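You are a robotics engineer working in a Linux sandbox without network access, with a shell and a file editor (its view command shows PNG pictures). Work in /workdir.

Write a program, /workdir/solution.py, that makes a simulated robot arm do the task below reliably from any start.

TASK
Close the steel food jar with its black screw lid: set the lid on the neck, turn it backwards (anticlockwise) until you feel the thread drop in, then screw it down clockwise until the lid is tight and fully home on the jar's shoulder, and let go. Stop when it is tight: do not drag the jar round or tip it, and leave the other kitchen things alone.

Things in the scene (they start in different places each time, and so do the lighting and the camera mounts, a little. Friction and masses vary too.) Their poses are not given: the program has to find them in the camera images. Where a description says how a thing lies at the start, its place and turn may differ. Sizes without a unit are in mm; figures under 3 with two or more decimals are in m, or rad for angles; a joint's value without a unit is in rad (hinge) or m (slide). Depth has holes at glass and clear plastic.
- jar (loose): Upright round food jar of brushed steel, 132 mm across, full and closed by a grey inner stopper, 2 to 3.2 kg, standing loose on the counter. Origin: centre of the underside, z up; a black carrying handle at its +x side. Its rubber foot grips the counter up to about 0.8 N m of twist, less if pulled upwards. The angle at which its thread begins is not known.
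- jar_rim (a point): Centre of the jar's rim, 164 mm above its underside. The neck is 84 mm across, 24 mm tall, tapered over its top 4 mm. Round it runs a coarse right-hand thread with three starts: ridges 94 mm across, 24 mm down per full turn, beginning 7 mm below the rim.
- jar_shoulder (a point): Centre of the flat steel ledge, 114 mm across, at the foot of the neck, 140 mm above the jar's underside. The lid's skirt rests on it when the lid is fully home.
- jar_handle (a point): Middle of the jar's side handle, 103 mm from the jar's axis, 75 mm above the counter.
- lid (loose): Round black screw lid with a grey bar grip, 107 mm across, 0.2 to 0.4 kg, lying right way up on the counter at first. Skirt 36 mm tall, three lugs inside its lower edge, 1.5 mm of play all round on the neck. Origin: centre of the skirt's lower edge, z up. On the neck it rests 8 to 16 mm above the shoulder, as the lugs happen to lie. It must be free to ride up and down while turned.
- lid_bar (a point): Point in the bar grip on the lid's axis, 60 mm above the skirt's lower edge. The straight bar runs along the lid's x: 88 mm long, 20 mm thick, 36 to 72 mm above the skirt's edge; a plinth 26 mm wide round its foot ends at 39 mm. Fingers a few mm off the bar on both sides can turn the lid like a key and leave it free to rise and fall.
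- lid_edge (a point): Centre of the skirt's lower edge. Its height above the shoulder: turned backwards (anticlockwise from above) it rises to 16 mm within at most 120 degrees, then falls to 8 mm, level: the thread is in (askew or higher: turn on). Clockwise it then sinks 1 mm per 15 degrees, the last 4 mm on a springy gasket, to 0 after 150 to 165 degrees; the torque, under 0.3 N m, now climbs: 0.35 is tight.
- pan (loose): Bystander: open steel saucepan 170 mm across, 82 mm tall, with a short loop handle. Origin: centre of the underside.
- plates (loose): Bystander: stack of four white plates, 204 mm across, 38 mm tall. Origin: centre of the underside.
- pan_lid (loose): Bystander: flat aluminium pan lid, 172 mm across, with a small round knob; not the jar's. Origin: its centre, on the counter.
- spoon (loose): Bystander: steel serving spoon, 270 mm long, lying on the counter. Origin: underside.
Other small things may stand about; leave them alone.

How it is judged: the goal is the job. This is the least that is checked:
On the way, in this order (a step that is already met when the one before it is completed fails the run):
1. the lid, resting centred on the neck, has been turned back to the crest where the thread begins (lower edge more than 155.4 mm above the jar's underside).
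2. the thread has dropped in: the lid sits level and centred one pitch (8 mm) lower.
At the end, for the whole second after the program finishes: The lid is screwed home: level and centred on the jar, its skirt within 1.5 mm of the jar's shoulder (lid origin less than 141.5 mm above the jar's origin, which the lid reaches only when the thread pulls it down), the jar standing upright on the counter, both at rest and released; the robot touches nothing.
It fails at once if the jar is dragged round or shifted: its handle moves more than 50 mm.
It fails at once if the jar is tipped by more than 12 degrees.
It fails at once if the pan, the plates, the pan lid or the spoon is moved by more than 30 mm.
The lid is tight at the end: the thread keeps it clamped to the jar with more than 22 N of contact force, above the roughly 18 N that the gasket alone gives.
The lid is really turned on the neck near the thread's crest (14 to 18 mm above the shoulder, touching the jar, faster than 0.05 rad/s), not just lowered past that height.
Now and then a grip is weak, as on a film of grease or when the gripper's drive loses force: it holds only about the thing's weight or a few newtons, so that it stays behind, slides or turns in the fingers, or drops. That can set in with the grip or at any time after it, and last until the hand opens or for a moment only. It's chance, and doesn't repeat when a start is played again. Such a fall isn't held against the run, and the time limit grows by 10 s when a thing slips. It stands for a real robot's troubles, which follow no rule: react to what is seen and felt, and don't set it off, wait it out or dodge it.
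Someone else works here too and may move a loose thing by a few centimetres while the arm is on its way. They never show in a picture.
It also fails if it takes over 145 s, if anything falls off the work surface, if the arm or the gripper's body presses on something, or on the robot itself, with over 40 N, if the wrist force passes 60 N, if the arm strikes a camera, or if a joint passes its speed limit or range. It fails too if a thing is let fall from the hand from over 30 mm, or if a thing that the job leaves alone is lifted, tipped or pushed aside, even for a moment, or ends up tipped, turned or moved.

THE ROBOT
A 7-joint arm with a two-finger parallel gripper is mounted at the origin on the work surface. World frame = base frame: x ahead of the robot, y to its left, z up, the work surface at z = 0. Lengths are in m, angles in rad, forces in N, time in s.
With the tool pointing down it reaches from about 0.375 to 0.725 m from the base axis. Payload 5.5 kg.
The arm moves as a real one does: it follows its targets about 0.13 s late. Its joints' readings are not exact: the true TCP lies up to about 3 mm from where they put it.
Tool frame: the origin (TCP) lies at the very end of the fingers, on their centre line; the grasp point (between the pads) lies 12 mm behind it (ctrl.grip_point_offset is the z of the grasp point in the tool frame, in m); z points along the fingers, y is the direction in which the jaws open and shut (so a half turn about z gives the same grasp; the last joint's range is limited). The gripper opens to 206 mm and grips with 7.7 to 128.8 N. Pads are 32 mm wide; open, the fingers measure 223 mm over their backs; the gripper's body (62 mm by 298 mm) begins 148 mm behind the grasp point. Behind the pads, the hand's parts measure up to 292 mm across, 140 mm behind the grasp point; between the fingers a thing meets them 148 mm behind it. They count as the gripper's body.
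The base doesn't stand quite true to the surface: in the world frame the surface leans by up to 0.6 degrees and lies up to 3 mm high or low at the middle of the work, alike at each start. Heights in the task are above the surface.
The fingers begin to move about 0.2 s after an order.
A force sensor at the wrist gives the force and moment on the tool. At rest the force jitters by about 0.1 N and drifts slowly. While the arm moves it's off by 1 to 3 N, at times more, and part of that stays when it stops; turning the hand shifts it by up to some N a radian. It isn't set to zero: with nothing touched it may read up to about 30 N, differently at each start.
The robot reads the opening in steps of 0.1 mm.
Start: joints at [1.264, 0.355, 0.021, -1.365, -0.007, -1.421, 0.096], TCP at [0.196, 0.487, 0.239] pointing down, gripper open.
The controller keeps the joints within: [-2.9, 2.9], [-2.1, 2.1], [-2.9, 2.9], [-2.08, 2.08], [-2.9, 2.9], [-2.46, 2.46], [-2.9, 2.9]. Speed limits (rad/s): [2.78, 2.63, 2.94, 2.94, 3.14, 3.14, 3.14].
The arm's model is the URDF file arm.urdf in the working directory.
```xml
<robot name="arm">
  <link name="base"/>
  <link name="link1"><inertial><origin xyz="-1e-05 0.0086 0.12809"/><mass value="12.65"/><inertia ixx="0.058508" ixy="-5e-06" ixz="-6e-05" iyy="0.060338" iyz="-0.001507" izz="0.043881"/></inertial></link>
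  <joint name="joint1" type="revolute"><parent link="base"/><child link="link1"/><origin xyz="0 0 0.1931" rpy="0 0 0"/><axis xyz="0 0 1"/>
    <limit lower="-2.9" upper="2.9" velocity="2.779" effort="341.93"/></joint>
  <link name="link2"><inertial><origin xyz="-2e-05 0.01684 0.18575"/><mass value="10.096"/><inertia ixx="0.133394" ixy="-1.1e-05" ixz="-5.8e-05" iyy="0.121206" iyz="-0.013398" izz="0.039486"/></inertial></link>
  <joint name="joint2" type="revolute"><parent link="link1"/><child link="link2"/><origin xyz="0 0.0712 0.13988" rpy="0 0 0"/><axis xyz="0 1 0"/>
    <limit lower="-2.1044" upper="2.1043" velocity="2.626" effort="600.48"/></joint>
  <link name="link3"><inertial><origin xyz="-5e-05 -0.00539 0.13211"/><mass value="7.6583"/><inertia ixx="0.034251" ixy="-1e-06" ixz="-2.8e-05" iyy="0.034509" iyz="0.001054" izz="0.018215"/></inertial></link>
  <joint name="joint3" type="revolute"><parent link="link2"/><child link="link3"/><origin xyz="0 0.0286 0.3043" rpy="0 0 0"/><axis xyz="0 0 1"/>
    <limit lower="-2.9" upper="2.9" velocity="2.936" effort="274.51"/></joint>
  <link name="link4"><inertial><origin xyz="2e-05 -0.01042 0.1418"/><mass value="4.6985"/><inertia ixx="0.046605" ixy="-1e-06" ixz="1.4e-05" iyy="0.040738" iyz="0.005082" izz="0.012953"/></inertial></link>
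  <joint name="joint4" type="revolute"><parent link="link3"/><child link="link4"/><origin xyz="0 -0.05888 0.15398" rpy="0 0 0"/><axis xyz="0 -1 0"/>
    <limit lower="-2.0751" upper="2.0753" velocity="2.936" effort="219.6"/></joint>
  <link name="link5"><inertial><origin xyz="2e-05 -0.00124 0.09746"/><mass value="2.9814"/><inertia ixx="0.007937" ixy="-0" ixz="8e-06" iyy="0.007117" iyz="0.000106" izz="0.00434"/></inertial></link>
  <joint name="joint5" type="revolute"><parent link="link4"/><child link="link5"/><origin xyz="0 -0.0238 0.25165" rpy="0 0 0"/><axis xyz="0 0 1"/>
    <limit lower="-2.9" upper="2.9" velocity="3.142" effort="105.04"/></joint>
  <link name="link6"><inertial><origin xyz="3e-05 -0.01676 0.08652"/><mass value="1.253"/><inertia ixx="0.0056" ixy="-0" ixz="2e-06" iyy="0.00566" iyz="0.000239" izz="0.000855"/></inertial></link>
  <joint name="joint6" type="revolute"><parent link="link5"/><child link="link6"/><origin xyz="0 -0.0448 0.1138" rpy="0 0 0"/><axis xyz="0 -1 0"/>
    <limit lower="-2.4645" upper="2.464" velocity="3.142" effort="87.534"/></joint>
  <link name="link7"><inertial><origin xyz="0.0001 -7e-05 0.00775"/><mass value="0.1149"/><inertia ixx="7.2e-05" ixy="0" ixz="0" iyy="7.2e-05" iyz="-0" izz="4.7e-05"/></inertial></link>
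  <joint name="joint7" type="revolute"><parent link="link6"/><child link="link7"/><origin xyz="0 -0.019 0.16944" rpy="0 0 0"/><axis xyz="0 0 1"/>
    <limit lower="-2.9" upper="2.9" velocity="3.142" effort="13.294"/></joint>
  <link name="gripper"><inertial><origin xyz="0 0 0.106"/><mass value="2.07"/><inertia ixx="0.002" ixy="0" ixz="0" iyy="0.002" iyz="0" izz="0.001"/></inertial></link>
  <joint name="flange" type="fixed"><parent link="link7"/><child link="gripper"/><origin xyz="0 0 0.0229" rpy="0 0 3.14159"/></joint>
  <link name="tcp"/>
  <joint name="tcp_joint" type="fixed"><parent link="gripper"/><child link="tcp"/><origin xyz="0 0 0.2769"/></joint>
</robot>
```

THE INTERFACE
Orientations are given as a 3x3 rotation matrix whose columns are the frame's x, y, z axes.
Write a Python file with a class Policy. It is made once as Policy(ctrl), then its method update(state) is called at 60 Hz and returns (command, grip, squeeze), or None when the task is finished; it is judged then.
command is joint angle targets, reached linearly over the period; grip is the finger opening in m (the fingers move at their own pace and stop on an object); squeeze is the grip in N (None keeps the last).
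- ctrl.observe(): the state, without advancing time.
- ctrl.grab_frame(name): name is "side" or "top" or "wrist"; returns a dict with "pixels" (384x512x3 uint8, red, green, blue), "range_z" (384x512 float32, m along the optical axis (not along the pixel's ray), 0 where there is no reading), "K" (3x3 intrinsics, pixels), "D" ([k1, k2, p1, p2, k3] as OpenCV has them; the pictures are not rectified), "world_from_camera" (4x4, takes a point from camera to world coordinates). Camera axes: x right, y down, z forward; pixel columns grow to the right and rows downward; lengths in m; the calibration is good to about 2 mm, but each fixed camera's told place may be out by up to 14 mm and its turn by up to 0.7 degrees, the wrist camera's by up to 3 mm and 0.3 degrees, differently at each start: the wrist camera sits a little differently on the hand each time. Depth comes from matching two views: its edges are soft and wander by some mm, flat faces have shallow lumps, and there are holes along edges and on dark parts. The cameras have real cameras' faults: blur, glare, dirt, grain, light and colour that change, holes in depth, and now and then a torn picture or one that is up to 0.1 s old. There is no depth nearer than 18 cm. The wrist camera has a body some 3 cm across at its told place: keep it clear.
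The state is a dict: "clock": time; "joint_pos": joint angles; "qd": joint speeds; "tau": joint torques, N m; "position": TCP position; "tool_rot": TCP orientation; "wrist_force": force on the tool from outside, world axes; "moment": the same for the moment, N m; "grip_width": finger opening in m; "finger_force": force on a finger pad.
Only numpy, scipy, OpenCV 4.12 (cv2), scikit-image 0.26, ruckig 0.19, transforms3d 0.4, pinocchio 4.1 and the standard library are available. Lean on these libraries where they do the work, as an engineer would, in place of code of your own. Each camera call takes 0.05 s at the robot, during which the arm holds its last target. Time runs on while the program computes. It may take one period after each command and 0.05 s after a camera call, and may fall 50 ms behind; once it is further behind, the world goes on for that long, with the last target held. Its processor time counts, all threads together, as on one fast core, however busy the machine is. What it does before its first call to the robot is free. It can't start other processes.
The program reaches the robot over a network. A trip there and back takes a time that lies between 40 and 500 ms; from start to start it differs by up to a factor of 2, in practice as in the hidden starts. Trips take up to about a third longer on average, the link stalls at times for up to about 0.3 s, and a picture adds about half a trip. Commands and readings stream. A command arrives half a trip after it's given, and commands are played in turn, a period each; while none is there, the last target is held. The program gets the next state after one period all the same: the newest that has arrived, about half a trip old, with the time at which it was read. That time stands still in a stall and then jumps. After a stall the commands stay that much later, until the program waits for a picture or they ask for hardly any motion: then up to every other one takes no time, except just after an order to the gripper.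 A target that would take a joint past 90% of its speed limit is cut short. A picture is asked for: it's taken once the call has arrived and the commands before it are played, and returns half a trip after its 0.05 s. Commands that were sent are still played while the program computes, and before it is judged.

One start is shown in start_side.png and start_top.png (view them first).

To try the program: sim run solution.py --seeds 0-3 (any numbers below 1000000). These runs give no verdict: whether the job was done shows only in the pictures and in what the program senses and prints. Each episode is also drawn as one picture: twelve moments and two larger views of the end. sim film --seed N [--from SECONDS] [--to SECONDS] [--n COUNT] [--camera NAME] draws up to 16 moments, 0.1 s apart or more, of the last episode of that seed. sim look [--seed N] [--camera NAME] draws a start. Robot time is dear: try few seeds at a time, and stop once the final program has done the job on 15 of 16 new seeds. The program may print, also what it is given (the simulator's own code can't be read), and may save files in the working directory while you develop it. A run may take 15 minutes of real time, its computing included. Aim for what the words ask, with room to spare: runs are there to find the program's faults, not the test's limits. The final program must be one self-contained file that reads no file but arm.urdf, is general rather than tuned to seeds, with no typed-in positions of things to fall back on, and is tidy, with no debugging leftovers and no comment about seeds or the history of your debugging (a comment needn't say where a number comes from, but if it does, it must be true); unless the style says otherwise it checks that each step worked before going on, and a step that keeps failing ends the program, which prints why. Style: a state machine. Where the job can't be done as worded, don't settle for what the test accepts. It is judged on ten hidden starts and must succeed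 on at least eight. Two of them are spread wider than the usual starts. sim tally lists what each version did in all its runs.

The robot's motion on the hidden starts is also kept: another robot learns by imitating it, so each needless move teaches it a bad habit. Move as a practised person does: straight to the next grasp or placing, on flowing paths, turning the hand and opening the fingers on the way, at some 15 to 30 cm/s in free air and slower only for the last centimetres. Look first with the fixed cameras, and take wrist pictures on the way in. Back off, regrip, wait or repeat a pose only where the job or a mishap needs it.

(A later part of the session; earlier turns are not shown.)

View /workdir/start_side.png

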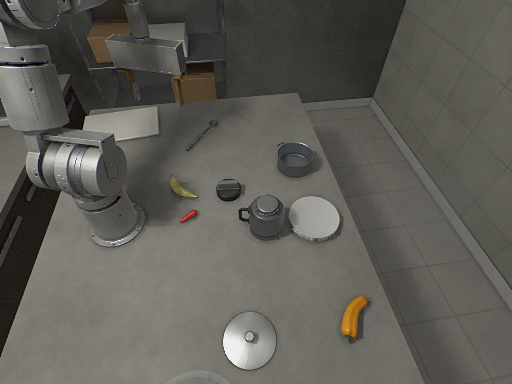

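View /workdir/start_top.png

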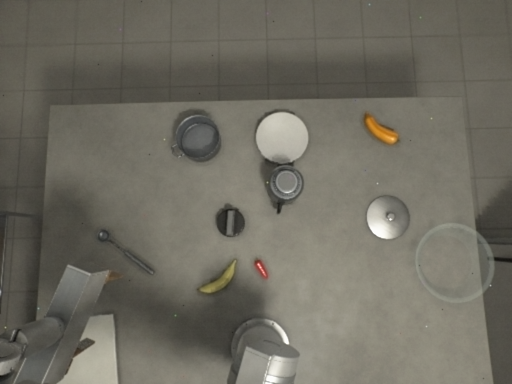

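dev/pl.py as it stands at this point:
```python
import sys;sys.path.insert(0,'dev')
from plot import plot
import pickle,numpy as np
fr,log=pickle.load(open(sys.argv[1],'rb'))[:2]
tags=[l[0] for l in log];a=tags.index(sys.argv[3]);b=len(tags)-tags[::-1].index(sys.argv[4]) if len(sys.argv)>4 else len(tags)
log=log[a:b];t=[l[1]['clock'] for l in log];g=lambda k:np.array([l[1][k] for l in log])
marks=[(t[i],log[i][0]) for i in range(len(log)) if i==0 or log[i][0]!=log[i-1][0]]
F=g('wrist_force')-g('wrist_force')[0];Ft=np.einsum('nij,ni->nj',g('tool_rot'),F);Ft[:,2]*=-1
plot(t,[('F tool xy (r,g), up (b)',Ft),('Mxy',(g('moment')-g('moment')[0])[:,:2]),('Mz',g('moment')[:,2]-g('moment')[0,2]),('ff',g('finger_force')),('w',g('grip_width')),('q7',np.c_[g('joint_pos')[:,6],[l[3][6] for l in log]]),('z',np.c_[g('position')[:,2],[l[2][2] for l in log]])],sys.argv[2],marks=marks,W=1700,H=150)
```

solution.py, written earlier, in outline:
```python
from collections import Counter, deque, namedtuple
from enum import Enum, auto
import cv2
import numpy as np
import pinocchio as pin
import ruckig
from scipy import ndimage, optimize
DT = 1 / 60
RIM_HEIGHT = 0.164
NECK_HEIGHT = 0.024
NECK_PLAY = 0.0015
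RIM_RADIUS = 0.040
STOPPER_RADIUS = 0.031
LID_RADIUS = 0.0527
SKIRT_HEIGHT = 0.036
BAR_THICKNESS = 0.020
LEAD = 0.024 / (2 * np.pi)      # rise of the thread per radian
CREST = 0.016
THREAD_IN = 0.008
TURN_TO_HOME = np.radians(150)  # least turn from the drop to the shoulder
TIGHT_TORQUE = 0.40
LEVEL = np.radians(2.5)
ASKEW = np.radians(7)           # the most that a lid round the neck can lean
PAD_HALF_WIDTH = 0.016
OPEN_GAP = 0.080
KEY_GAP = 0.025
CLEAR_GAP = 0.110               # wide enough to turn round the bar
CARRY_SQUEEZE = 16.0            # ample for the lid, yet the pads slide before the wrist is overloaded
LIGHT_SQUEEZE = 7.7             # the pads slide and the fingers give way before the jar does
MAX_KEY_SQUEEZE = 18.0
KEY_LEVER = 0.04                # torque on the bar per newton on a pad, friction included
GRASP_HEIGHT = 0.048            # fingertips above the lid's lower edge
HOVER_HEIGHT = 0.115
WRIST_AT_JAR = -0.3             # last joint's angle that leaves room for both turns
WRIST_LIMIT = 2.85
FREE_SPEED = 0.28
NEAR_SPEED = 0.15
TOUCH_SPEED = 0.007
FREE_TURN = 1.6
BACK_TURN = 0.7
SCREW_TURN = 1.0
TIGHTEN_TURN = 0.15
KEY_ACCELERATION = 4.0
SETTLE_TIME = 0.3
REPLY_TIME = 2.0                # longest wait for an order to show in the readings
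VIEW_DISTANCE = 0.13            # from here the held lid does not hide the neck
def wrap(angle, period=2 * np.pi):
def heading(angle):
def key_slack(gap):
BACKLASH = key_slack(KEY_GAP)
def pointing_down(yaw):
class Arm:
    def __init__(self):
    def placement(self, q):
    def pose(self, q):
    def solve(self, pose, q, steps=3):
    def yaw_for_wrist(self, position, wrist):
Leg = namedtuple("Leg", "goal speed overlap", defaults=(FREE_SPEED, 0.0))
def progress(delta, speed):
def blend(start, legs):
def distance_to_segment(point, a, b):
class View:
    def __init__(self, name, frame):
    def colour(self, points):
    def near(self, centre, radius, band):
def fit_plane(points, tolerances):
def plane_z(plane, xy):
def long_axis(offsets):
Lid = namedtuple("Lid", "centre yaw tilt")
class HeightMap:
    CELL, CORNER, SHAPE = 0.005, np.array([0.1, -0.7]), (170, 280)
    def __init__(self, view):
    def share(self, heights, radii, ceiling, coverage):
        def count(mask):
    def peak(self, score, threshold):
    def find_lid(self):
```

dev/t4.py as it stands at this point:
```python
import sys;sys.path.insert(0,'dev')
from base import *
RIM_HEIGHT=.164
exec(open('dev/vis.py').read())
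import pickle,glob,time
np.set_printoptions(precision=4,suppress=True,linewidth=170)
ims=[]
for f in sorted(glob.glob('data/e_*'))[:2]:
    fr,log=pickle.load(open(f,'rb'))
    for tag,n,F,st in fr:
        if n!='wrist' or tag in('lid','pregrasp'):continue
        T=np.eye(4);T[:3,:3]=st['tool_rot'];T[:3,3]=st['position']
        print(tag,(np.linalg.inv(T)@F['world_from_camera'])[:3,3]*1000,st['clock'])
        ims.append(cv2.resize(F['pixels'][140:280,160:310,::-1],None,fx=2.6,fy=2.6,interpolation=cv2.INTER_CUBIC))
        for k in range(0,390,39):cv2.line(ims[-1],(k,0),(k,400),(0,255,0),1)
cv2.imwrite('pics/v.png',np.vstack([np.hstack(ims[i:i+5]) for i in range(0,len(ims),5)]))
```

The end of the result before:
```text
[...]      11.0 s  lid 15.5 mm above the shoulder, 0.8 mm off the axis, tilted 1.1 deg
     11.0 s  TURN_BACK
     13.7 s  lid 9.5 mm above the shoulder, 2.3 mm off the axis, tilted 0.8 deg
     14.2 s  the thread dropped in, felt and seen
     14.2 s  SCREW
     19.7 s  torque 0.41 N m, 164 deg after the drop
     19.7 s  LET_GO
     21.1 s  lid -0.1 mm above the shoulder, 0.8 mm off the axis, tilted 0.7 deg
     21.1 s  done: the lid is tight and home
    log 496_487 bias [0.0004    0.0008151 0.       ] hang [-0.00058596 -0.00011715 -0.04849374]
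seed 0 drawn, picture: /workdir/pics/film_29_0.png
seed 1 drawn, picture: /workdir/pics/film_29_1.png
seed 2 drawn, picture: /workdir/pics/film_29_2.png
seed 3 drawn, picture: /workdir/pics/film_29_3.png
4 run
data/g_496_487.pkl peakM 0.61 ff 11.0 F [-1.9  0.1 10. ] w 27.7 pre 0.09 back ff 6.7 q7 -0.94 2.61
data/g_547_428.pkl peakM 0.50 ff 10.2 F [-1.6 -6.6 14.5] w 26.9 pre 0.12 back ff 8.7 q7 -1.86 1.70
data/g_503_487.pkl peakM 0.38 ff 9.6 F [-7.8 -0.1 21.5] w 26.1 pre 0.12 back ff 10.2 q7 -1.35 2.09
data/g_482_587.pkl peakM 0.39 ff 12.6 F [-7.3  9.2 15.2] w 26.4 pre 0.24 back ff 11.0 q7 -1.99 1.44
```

```bash
cd /workdir; python dev/pl.py data/g_503_487.pkl pics/a.png TURN_BACK; python dev/pl.py data/g_482_587.pkl pics/b.png TURN_BACK; python dev/pl.py data/g_547_428.pkl pics/c.png TURN_BACK
```

View /workdir/pics/a.png

View /workdir/pics/b.png

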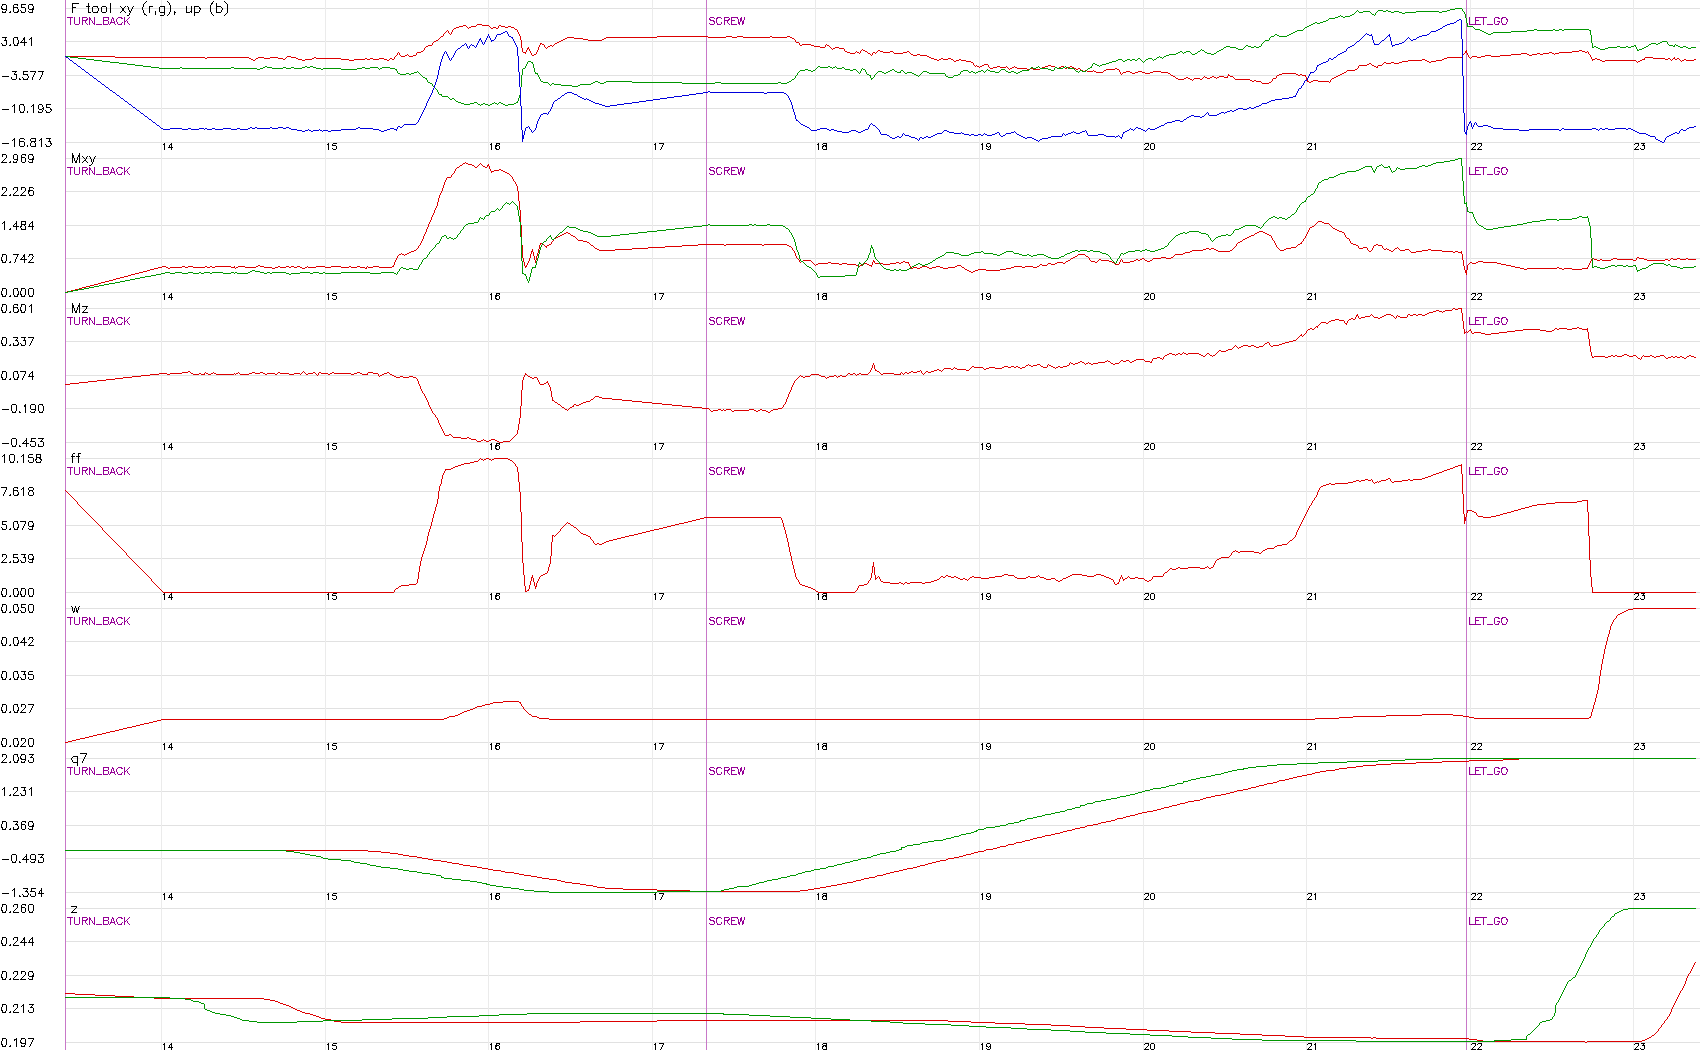

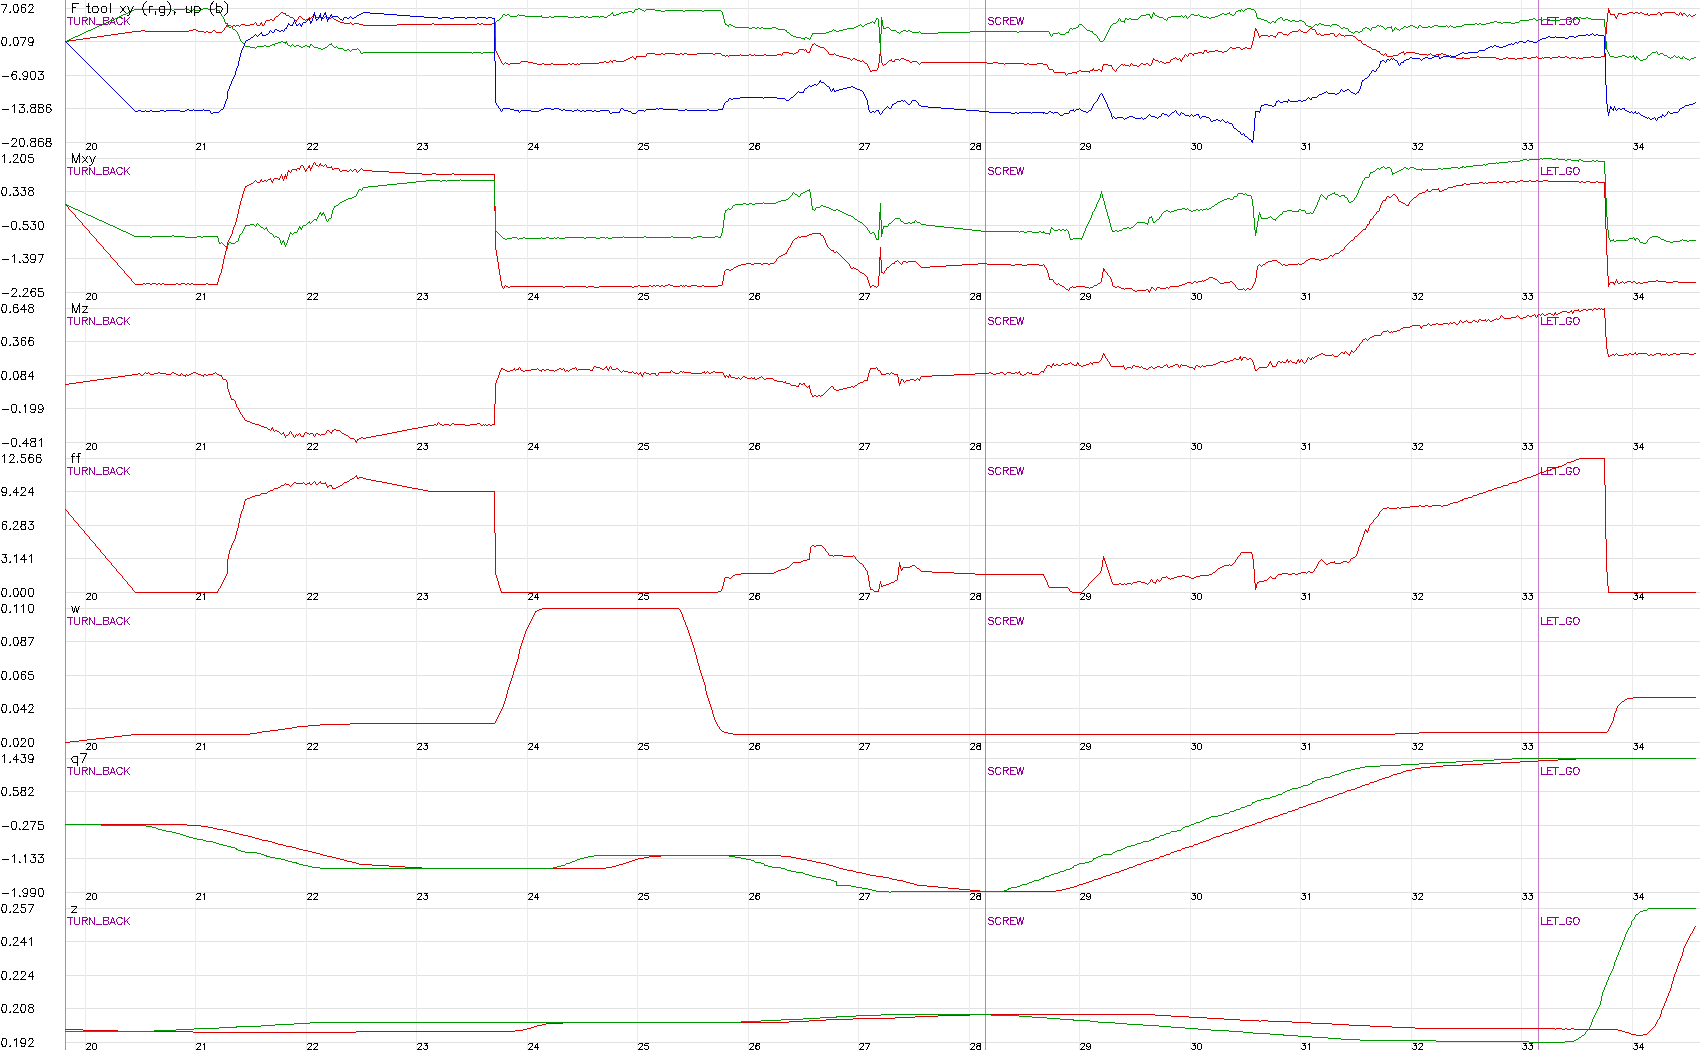

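```bash
cd /workdir; cat > dev/t10.py <<'E'
import sys;sys.path.insert(0,'.');sys.path.insert(0,'dev')
import solution
from solution import *
import pickle,glob
np.set_printoptions(precision=1,suppress=True,linewidth=170)
oc=solution.fit_circle;rec={}
def fc(view,xy,r,h,dark_inside):
    o=oc(view,xy,r,h,dark_inside);rec.update(rough=xy,fine=o[0],sup=o[1],h=h);return o
solution.fit_circle=fc;ims=[]
for f in ['data/g_503_487.pkl','data/g_482_587.pkl','data/g_547_428.pkl','data/g_496_487.pkl']:
    fr,log=pickle.load(open(f,'rb'))
    for tag,n,F,st in fr:
        if tag in('SURVEY','REACH'):continue
        v=View(n,F);R=st['tool_rot'];lid=measure_lid(v,st['position']-[0,0,.05 if tag!='LET_GO' else .115])
        tl=lambda c:((np.r_[c,lid.centre[2]+.036]-v.eye)@R*1000+[68.65,19.2,0])[:2]
        print(f[7:14],tag,'rough',tl(rec['rough']),'fine',tl(rec['fine']),'sup %.2f'%rec['sup'],'tilt %.1f'%np.degrees(lid.tilt),'world',lid.centre*1e3)
        im=cv2.resize(F['pixels'][130:280,150:320,::-1],None,fx=2,fy=2,interpolation=cv2.INTER_CUBIC)
        c=rec['fine']+LID_RADIUS*heading(np.linspace(0,6.28,50)).T;P=np.c_[c,rec['h'](c)]
        for u in cv2.projectPoints((P-v.eye)@v.rot,np.zeros(3),np.zeros(3),v.K,v.D)[0][:,0]: cv2.circle(im,tuple(np.rint((u-[150,130]+.25)*2).astype(int)),1,(0,0,255),-1)
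        cv2.putText(im,f[7:14]+tag,(0,12),0,.45,(0,255,0));ims.append(im)
while len(ims)%5: ims.append(ims[0]*0)
cv2.imwrite('pics/v.png',np.vstack([np.hstack(ims[i:i+5]) for i in range(0,len(ims),5)]))
for f in sorted(glob.glob('data/g_*')):
    fr,log=pickle.load(open(f,'rb'))
    L=[l[1] for l in log if l[0] in('TURN_BACK','SCREW','LET_GO') and l[1]['finger_force']<.9 and l[1]['grip_width']>.024 and l[1]['position'][2]<.212]
    y=np.array([s['joint_pos'][6] for s in L]);F=np.array([np.r_[s['wrist_force'],s['moment'][:2]/.28] for s in L])
    print(f)
    for a in np.arange(-3,3,.6):
        m=(y>a)&(y<a+.6)
        if m.sum()>3:print('   %.1f'%y[m].mean(),np.median(F[m],0)-F[0])
E
python dev/t10.py
```

View /workdir/pics/v.png

```text
503_487 AIM rough [1.1 0.6] fine [1.  1.6] sup 0.53 tilt 0.6 world [493.1  -6.9 186.8]
503_487 SET_ON rough [2.8 1. ] fine [2.3 1.9] sup 0.60 tilt 0.3 world [502.3 121.7 158.4]
503_487 SET_ON rough [4.1 1.3] fine [3.3 2.2] sup 0.66 tilt 0.5 world [501.9 121.6 158.5]
503_487 TURN_BACK rough [0.1 1. ] fine [-0.7  1.7] sup 0.48 tilt 0.7 world [503.6 122.  154.1]
503_487 LET_GO rough [-1.1  1.4] fine [-1.8  2.3] sup 0.53 tilt 0.7 world [501.1 124.7 144.3]
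482_587 AIM rough [ 0.5 -1.2] fine [-0.  -0.7] sup 0.61 tilt 0.6 world [438.1  -4.6 180. ]
482_587 SET_ON rough [-1.2 -3.1] fine [-2.7 -2.6] sup 0.52 tilt 4.0 world [ 501.4 -156.5  161.9]
482_587 SET_ON rough [-1.2 -3. ] fine [-2.3 -2.5] sup 0.49 tilt 4.2 world [ 501.6 -156.6  161.9]
482_587 AIM rough [-1.4 -2.7] fine [-2.3 -2. ] sup 0.49 tilt 3.0 world [ 375.5 -173.6  183.7]
482_587 SET_ON rough [-1.7 -2. ] fine [-3.1 -1.9] sup 0.48 tilt 0.6 world [ 491.7 -145.2  153. ]
482_587 TURN_BACK rough [-1.7 -2.2] fine [-2.3 -2. ] sup 0.44 tilt 1.6 world [ 490.2 -147.   155.8]
482_587 TURN_BACK rough [ 1.1 -1.8] fine [ 0.1 -1.7] sup 0.50 tilt 1.8 world [ 491.5 -147.3  151.8]
482_587 LET_GO rough [-1.1 -1. ] fine [-1.6 -0.7] sup 0.53 tilt 0.8 world [ 495.4 -144.8  141.1]
547_428 AIM rough [-0.1  1.5] fine [-0.7  2.3] sup 0.48 tilt 1.0 world [501.9  90.3 183.7]
547_428 SET_ON rough [2.3 2. ] fine [1.4 2.5] sup 0.57 tilt 1.1 world [541.5 209.1 153.9]
547_428 SET_ON rough [2.5 1.1] fine [1.6 2.1] sup 0.56 tilt 0.8 world [541.4 209.  154.1]
547_428 TURN_BACK rough [-1.4  1.8] fine [-0.9  2.4] sup 0.58 tilt 0.6 world [543.6 211.4 151.5]
547_428 LET_GO rough [-1.9  1.3] fine [-2.4  1.8] sup 0.47 tilt 0.5 world [538.7 212.3 141.7]
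496_487 AIM rough [0.1 0.6] fine [-0.9  1.2] sup 0.54 tilt 0.5 world [444.1  17.7 182.7]
496_487 SET_ON rough [-0.6  0. ] fine [-1.1  1.3] sup 0.43 tilt 1.0 world [498.9 -85.6 159.3]
496_487 SET_ON rough [-0.1 -0.3] fine [-1.2  0.9] sup 0.50 tilt 1.1 world [498.1 -85.6 159.4]
496_487 TURN_BACK rough [1.7 0.6] fine [1.6 1.6] sup 0.53 tilt 0.7 world [501.1 -84.7 153.3]
496_487 LET_GO rough [-0.1  0.6] fine [-0.4  1.4] sup 0.51 tilt 0.7 world [499.1 -84.6 143.8]
data/g_426_561.pkl
   -2.8 [-0.1 -0.2 -0.5  0.   0.1]
   -2.0 [-0.2  0.  -0.3 -0.   0.1]
   -1.5 [ 0.2  0.  -0.4 -0.2 -0. ]
   -0.9 [ 0.3  0.2 -0.4 -0.3  0. ]
   -0.3 [ 0.1 -0.1 -0.3 -0.4  0.1]
   0.3 [ 0.3 -0.3 -0.3 -0.4  0.2]
   0.9 [ 0.2 -0.3 -1.  -0.3  0.3]
   1.5 [-0.1 -0.4 -0.2 -0.2  0.4]
   2.1 [-0.2 -0.4 -0.3 -0.1  0.4]
   2.8 [-0.3 -0.3 -0.4  0.   0.3]
data/g_481_587.pkl
   -1.9 [ 0.3 -0.2  0.2 -0.3 -0.3]
   -1.5 [ 0.4 -0.1 -0.8 -0.2 -0.2]
   -0.9 [ 0.  -0.  -0.9 -0.1 -0.1]
   -0.4 [-0.  0.  0.  0. -0.]
   1.6 [ 0.   0.6 -0.1  0.2 -0.3]
data/g_482_587.pkl
   -1.9 [ 0.3  0.5 -0.3 -0.2  0.4]
   -1.4 [ 0.5  0.3  0.1 -0.2 -0.1]
   -1.1 [ 0.6  0.3  0.2 -0.2 -0.1]
   -0.3 [ 0. -0.  0.  0. -0.]
   1.4 [-0.   0.5 -0.5  0.2 -0.3]
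data/g_496_487.pkl
   -0.8 [-0.3  0.1  0.1  0.   0. ]
   -0.3 [ 0.   0.3 -0.5  0.   0. ]
   0.3 [-0.1 -0.  -0.5  0.1 -0. ]
   0.8 [-0.1  0.2 -0.1  0.   0. ]
   2.6 [-0.4  0.1 -0.6  0.1 -0. ]
data/g_501_484.pkl
   -1.2 [-1.6  0.3 -1.2  0.5  0.4]
   -0.9 [-0.6  0.4 -0.6  0.2 -0.2]
   -0.3 [-0.1  0.  -0.4 -0.1 -0. ]
   0.3 [-0.2 -0.3 -1.  -0.1  0.2]
   0.7 [ 0.  -0.5  0.9 -0.1  0.4]
   2.4 [-0.8 -0.8 -0.4  0.6  0.5]
data/g_503_483.pkl
   -2.7 [-0.8 -0.5 -0.5  0.1 -0.1]
   -2.2 [-0.9 -0.3 -1.   0.2 -0.1]
   -1.5 [-0.7  0.1 -1.   0.1 -0.1]
   -0.9 [-0.5 -0.2 -0.4 -0.  -0. ]
   -0.3 [-0.  -0.   0.1 -0.   0. ]
   0.9 [-0.1 -0.4 -0.2  0.1  0.2]
data/g_503_487.pkl
   -1.3 [-1.   0.6  0.5  0.4  0.1]
   -0.9 [-0.7  0.3 -0.5  0.3  0.2]
   -0.3 [-0.   0.1  0.3  0.  -0.1]
   0.4 [-0.6 -0.2 -1.2  0.3  0.9]
   2.1 [-0.1 -0.5  0.1  0.6  0.5]
data/g_547_428.pkl
   -1.8 [ 0.3 -1.3 -2.1 -2.  -0.7]
   -1.5 [ 0.4 -1.2 -1.9 -1.5 -0.7]
   -0.9 [ 0.6 -1.2 -2.7 -1.2 -0.7]
   -0.3 [ 0.3 -1.  -1.4 -0.8 -0.7]
   1.7 [ 0.2 -1.5 -1.9 -1.2 -1.8]
data/g_548_427.pkl
   -1.8 [ 0.3  0.5 -1.7 -0.6 -0.2]
   -1.5 [ 0.1  0.3 -0.4 -0.7  0.1]
   -0.9 [ 0.4  0.5 -1.2 -0.3  0.1]
   -0.4 [ 0.1  0.2 -0.4 -0.  -0. ]
   0.0 [ 0.   0.2  0.8  0.  -0.1]
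   1.7 [-0.4  0.2 -0.2 -0.3 -1. ]
data/g_627_416.pkl
   -0.8 [-0.1 -0.5 -0.7 -0.   0.1]
   -0.4 [-0.1 -0.5  0.   0.1  0. ]
   1.0 [-0.4 -0.1  0.2 -0.   0. ]
   1.2 [-0.1  0.  -0.  -0.  -0. ]
   2.6 [ 0.2  0.  -0.5 -0.1  0.1]
```

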